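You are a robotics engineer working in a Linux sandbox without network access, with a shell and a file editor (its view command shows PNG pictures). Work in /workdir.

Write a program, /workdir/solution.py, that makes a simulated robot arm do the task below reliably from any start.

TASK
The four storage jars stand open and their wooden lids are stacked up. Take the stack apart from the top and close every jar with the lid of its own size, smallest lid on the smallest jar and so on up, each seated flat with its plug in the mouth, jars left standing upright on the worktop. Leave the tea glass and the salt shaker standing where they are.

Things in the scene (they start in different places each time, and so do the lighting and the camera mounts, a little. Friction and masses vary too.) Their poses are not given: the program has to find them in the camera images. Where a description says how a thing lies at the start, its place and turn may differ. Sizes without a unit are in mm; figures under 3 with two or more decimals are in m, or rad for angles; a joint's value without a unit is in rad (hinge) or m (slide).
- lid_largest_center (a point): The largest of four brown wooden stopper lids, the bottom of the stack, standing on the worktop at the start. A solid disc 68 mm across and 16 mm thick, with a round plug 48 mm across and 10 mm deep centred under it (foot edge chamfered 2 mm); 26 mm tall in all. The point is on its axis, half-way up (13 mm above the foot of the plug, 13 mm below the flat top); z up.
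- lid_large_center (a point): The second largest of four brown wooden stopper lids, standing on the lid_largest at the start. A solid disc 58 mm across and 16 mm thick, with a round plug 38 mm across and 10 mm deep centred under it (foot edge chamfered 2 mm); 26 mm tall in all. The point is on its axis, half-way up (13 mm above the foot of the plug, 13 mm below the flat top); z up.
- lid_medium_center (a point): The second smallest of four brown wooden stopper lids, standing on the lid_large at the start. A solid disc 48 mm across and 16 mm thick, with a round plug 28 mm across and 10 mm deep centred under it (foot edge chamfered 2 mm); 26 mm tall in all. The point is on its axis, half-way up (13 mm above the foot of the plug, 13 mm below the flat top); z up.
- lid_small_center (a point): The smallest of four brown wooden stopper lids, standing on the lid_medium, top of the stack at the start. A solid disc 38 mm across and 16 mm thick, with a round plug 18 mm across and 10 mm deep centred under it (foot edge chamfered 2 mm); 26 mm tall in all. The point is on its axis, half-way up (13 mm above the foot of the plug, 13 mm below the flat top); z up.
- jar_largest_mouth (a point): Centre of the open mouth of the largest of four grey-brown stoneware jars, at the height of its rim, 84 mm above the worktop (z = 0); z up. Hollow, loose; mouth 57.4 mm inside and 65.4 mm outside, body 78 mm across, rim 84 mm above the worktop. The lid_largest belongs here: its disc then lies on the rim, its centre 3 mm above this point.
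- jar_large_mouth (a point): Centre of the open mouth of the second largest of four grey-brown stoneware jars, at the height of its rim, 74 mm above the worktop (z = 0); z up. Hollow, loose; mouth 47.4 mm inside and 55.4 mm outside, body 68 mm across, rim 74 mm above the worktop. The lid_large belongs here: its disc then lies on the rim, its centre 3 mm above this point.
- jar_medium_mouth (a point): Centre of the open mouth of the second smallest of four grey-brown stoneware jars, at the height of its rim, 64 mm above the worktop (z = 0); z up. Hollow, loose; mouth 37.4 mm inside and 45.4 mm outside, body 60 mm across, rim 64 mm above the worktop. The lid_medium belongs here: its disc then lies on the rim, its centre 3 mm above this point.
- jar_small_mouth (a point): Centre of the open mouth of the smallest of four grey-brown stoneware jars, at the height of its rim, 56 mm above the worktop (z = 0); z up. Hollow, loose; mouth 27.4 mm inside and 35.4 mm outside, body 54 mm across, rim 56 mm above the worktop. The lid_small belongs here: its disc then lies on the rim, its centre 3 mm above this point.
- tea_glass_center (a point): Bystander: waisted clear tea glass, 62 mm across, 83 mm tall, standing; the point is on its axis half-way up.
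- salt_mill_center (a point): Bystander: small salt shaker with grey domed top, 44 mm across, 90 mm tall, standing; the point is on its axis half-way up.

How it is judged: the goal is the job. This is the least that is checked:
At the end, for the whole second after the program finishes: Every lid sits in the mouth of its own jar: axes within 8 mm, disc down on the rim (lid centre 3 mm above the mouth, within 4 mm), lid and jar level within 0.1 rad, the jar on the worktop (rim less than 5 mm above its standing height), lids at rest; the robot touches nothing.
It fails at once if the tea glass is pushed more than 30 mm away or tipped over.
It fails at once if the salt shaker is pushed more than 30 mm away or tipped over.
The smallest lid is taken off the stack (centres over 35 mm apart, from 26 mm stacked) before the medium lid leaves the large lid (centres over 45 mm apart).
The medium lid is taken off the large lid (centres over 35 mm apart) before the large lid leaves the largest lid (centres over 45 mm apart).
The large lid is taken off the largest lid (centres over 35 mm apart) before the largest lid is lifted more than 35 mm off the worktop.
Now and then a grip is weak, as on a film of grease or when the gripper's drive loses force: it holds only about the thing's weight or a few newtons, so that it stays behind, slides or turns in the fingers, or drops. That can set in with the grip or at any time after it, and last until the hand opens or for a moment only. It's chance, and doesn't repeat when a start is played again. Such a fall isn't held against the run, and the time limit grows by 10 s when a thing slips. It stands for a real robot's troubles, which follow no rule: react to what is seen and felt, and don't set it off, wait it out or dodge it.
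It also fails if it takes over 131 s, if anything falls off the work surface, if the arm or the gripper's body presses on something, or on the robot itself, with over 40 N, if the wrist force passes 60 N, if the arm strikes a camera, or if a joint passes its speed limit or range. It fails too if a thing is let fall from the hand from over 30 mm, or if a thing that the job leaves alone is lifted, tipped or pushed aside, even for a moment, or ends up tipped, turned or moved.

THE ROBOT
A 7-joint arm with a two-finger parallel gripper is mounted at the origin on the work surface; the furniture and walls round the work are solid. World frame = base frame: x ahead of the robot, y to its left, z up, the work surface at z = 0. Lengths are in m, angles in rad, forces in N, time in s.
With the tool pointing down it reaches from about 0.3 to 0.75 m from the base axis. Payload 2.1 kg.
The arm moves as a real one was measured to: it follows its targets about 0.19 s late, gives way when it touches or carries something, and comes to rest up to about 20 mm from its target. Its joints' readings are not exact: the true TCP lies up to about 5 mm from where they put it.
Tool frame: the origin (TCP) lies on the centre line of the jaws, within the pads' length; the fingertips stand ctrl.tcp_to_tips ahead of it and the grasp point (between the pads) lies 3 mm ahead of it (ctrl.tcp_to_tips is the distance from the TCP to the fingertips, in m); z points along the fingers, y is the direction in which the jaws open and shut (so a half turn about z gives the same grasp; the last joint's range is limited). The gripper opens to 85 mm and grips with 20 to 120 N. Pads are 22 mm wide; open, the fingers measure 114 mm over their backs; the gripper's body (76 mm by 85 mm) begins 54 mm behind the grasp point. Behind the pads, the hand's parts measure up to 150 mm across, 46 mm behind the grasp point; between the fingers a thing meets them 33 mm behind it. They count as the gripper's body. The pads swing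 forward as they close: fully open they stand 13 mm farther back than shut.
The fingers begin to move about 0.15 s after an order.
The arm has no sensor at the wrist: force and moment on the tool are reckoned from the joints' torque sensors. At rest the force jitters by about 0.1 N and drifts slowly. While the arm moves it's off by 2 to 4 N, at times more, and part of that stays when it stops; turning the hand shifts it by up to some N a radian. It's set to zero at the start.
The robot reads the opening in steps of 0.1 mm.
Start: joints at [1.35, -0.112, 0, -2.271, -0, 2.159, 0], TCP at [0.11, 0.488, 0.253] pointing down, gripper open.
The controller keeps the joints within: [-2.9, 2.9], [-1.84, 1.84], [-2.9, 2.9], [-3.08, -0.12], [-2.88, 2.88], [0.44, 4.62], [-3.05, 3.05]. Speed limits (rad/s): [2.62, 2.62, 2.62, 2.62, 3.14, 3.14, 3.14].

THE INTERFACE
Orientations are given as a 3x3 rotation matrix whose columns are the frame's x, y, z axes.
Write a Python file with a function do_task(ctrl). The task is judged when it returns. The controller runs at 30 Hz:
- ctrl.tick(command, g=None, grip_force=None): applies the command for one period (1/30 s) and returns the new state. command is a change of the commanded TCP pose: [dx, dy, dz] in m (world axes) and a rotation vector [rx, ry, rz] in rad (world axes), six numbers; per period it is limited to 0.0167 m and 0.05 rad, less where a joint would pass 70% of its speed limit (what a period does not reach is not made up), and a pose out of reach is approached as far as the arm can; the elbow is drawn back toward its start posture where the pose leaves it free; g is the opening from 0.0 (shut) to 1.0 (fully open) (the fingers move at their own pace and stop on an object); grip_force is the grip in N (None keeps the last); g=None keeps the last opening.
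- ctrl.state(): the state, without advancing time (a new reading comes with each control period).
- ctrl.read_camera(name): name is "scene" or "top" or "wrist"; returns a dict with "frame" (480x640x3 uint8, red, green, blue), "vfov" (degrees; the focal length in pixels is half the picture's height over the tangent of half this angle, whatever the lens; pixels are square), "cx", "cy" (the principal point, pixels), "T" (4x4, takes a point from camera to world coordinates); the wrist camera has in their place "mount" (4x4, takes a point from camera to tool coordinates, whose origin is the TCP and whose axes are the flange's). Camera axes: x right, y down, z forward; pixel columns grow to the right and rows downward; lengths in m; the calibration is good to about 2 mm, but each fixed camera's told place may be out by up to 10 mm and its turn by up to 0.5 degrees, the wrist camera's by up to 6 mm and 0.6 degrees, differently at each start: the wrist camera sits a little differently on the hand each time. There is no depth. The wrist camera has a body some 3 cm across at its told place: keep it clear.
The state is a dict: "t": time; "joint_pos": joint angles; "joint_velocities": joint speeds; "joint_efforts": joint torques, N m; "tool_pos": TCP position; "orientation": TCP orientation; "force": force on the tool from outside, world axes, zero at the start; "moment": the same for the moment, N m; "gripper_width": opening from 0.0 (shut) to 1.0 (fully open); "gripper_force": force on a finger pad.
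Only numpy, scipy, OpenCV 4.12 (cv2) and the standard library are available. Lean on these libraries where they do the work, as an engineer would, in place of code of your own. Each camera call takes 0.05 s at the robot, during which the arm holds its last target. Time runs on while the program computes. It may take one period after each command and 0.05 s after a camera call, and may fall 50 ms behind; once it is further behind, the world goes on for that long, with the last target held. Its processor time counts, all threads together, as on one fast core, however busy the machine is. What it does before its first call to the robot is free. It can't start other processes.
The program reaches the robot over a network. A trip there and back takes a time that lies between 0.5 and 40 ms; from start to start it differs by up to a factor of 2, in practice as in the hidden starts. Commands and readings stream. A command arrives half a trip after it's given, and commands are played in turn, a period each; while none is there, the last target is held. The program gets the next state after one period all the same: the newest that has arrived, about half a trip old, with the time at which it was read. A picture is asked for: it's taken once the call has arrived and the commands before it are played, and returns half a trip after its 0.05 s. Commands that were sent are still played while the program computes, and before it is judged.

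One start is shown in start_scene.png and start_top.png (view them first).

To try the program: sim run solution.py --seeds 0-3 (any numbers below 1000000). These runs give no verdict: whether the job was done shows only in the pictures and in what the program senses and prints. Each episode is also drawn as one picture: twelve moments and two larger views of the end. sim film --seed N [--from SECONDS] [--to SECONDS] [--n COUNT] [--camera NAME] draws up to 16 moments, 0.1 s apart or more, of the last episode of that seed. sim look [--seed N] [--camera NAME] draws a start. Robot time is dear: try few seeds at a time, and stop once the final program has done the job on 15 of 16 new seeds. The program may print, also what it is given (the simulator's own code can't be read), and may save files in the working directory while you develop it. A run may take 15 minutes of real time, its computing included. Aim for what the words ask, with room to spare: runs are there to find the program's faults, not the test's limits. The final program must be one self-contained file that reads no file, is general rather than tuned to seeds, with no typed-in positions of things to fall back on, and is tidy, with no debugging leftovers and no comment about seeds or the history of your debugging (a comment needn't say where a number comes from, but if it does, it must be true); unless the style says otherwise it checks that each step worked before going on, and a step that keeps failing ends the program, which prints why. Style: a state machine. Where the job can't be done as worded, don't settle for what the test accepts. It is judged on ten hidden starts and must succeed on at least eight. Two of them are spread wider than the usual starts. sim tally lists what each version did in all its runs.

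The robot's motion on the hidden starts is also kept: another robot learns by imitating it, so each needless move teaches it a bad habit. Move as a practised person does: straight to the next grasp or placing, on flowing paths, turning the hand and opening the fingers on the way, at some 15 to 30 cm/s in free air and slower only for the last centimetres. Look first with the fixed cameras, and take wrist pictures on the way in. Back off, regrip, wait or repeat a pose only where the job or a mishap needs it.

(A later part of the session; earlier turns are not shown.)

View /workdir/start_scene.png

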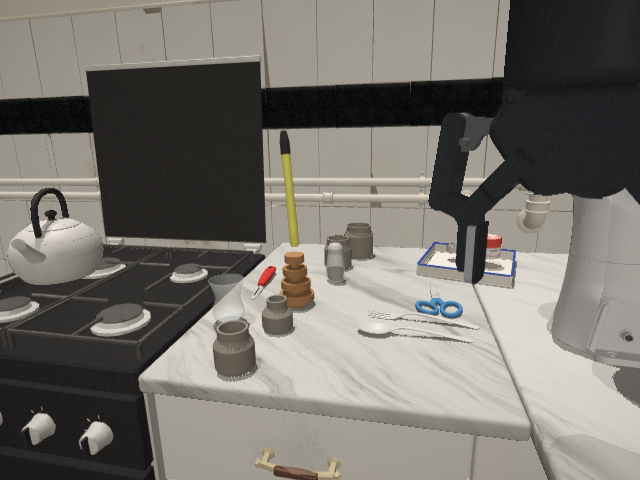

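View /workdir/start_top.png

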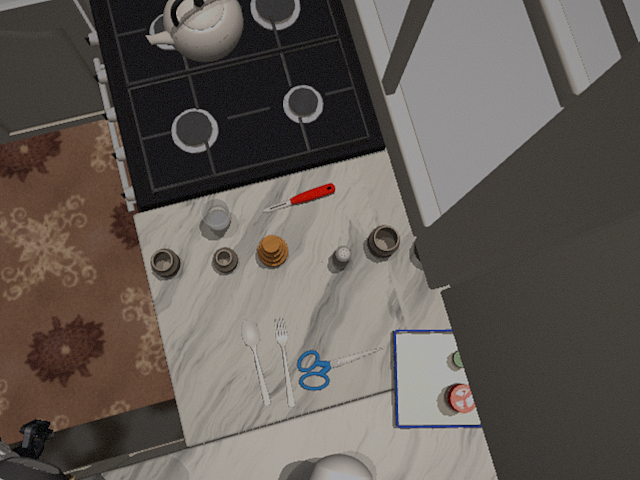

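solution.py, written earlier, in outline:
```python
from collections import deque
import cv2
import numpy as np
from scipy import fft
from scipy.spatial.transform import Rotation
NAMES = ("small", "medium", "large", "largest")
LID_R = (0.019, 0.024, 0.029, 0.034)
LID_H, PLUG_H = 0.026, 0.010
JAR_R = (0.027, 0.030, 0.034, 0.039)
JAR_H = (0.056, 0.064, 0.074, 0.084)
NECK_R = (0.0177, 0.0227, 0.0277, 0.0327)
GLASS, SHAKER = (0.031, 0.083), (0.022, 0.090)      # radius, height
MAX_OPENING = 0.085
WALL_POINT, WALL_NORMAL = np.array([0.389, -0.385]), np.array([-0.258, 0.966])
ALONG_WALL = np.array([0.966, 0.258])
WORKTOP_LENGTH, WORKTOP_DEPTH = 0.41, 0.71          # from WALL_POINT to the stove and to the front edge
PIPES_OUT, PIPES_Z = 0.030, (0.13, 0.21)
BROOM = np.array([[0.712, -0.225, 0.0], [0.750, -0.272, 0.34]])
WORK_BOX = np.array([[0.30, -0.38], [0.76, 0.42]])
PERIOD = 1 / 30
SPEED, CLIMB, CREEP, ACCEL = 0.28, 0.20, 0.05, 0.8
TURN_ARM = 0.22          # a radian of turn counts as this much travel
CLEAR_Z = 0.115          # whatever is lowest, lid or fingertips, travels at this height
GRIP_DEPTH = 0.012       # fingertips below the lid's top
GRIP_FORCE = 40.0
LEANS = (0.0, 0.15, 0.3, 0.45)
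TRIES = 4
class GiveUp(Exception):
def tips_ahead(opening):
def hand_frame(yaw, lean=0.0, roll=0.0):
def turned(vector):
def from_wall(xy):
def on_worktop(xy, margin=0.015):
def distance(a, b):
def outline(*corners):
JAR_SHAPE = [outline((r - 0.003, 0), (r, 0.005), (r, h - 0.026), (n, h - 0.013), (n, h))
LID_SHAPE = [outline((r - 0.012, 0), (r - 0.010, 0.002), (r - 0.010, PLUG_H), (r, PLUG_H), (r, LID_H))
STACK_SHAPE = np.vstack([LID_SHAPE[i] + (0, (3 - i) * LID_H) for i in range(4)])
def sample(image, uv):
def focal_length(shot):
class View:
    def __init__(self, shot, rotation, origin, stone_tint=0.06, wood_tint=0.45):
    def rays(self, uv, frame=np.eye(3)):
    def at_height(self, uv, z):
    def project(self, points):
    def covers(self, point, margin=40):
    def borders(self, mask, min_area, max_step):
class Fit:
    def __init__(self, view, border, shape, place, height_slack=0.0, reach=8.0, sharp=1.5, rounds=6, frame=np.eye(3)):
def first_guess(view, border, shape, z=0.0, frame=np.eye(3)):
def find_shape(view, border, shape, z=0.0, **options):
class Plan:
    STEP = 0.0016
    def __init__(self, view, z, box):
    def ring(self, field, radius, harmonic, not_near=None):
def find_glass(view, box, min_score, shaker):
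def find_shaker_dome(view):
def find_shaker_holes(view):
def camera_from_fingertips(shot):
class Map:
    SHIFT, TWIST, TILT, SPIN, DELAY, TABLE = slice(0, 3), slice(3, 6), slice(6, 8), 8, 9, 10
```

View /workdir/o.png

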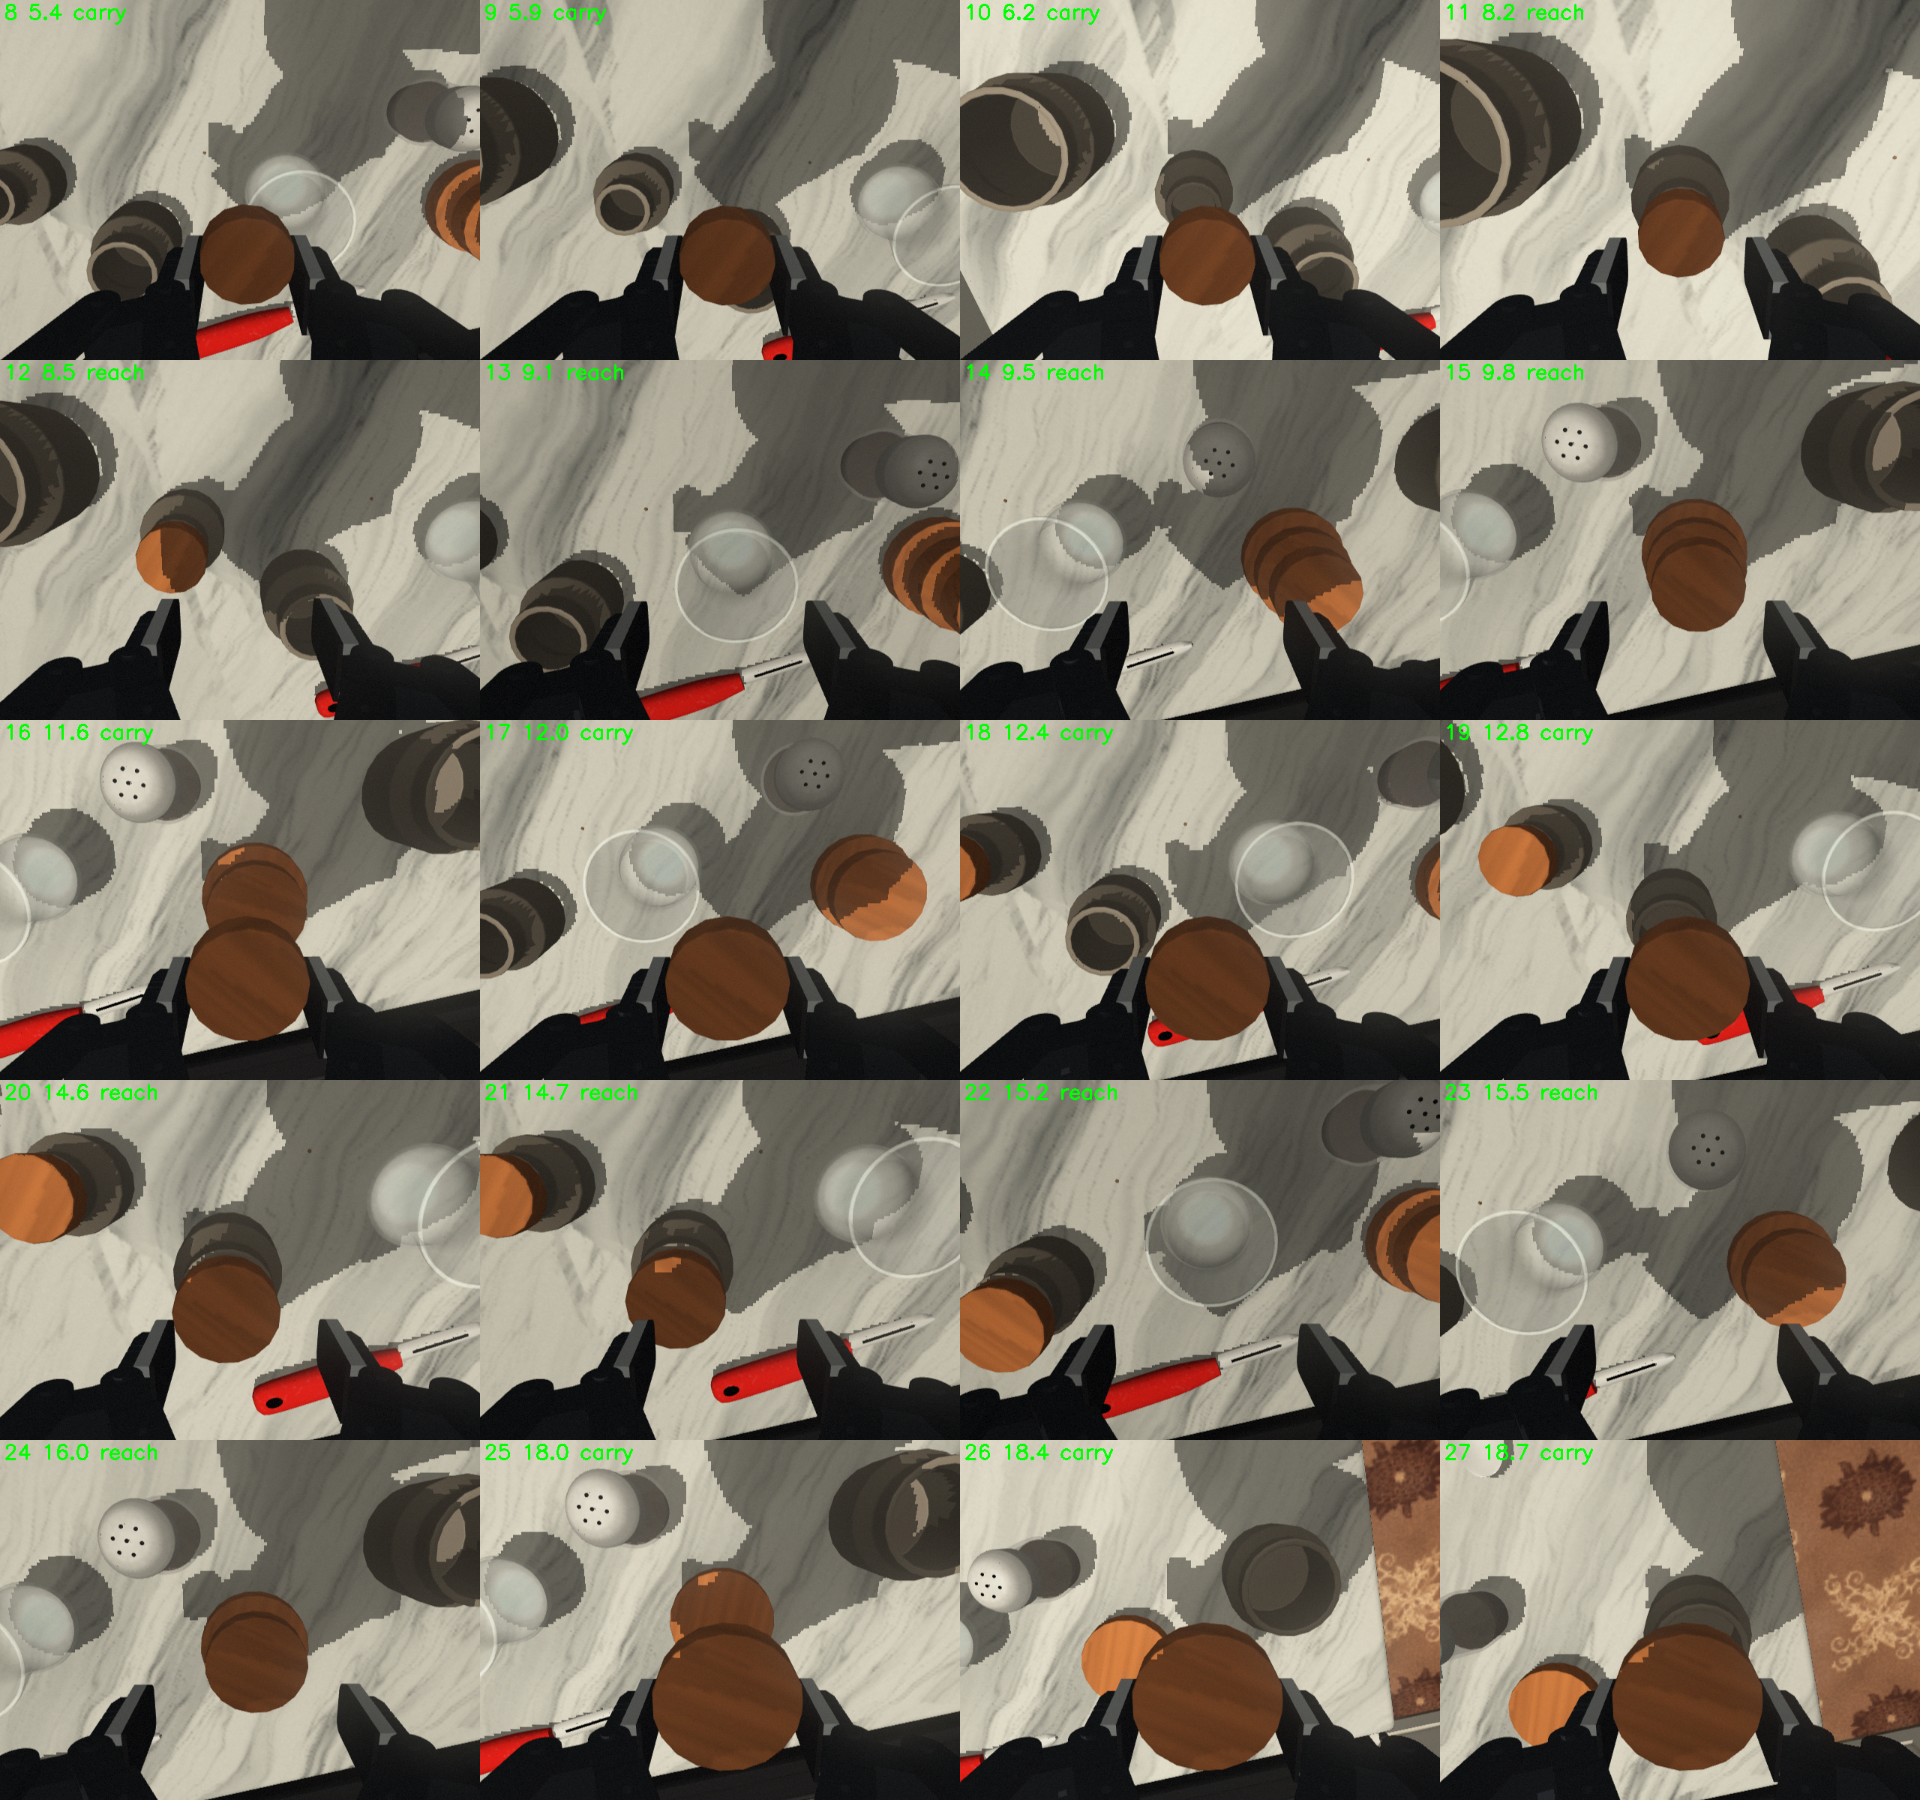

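```bash
cd /workdir; cat > dev/fit.py <<'E'
import pickle,glob,numpy as np,sys
sys.path.insert(0,'.')
from solution import hand_frame,turned
from scipy.spatial.transform import Rotation as Rot
from scipy.signal import savgol_filter
np.set_printoptions(precision=3,suppress=True,linewidth=200)
A=[0,0,0,.0825,-.0825,0,.088];Dd=[.333,0,.316,0,.384,0,0];AL=[0,-np.pi/2,np.pi/2,np.pi/2,-np.pi/2,np.pi/2,np.pi/2]
def fk(q,L=.107+.145):
    T=np.eye(4);Ts=[]
    for a,d,al,t in zip(A,Dd,AL,q):
        ca,sa,c,s=np.cos(al),np.sin(al),np.cos(t),np.sin(t)
        T=T@np.array([[c,-s,0,a],[s*ca,c*ca,-sa,-d*sa],[s*sa,c*sa,ca,d*ca],[0,0,0,1]]);Ts.append(T)
    p=T[:3,3]+T[:3,2]*L
    return p,T[:3,:3],np.array([np.r_[np.cross(t[:3,2],p-t[:3,3]),t[:3,2]] for t in Ts]).T,Ts
def load():
    out=[]
    for f in ['data/p1_0_314473.pkl','data/p3_00_14122.pkl']:
        log,_=pickle.load(open(f,'rb')); out.append(([s for _,_,s in log],np.array([np.r_[p,y,0,0] for p,y,_ in log])))
    log,_,_=pickle.load(open('data/r_29076.pkl','rb'))
    ref=np.array([l['ref'] for l in log]); ref=np.vstack([ref[:1]]*3+[ref]); sm=(ref[:-3]+ref[1:-2]+ref[2:-1]+ref[3:])/4
    cmd=np.c_[sm,0*sm[:,0]]-np.array([l['trim'] for l in log]); cmd+=np.r_[.11,.488,.253,1.35,0,0]-cmd[0]
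    out.append(([l['s'] for l in log],cmd)); return out
if __name__=='__main__':
    import cv2
    S,cmd=load()[2]; s=S[0]; p,R,J,T=fk(s['joint_pos'],0); print((s['tool_pos']-p)@R, R.T@s['orientation'])
    t=np.array([s['t'] for s in S]); P=np.array([s['tool_pos'] for s in S]); V=np.array([s['joint_velocities'] for s in S])
    c=np.stack([np.interp(t-.075,t,cmd[:,k]) for k in range(3)],1); u=P[:,:2]/np.hypot(*P[:,:2].T)[:,None]; e=c-P
    er=(e[:,:2]*u).sum(1); et=e[:,1]*u[:,0]-e[:,0]*u[:,1]
    im=np.full((1200,2000,3),255,'u1')
    def plot(y,row,sc,col): cv2.polylines(im,[np.c_[t*72,row-np.clip(y*sc,-195,195)].astype('i4')],False,col,1)
    for row,x,js in ((200,er,(3,1,5)),(600,et,(0,2,4)),(1000,e[:,2],(1,3,5))):
        for k in range(-15,16,5): cv2.line(im,(0,row+k*10),(2000,row+k*10),(200,200,200) if k else (0,0,0))
        plot(x,row,1e4,(0,0,255))
        for j,col in zip(js,((255,0,0),(0,160,0),(200,200,0))): plot(V[:,j],row,1500,col)
    cv2.imwrite('o.png',im)
E
python3 dev/fit.py
```

View /workdir/o.png

```text
[-0.    -0.     0.258] [[ 1.  0. -0.]
 [ 0.  1. -0.]
 [ 0.  0.  1.]]
```

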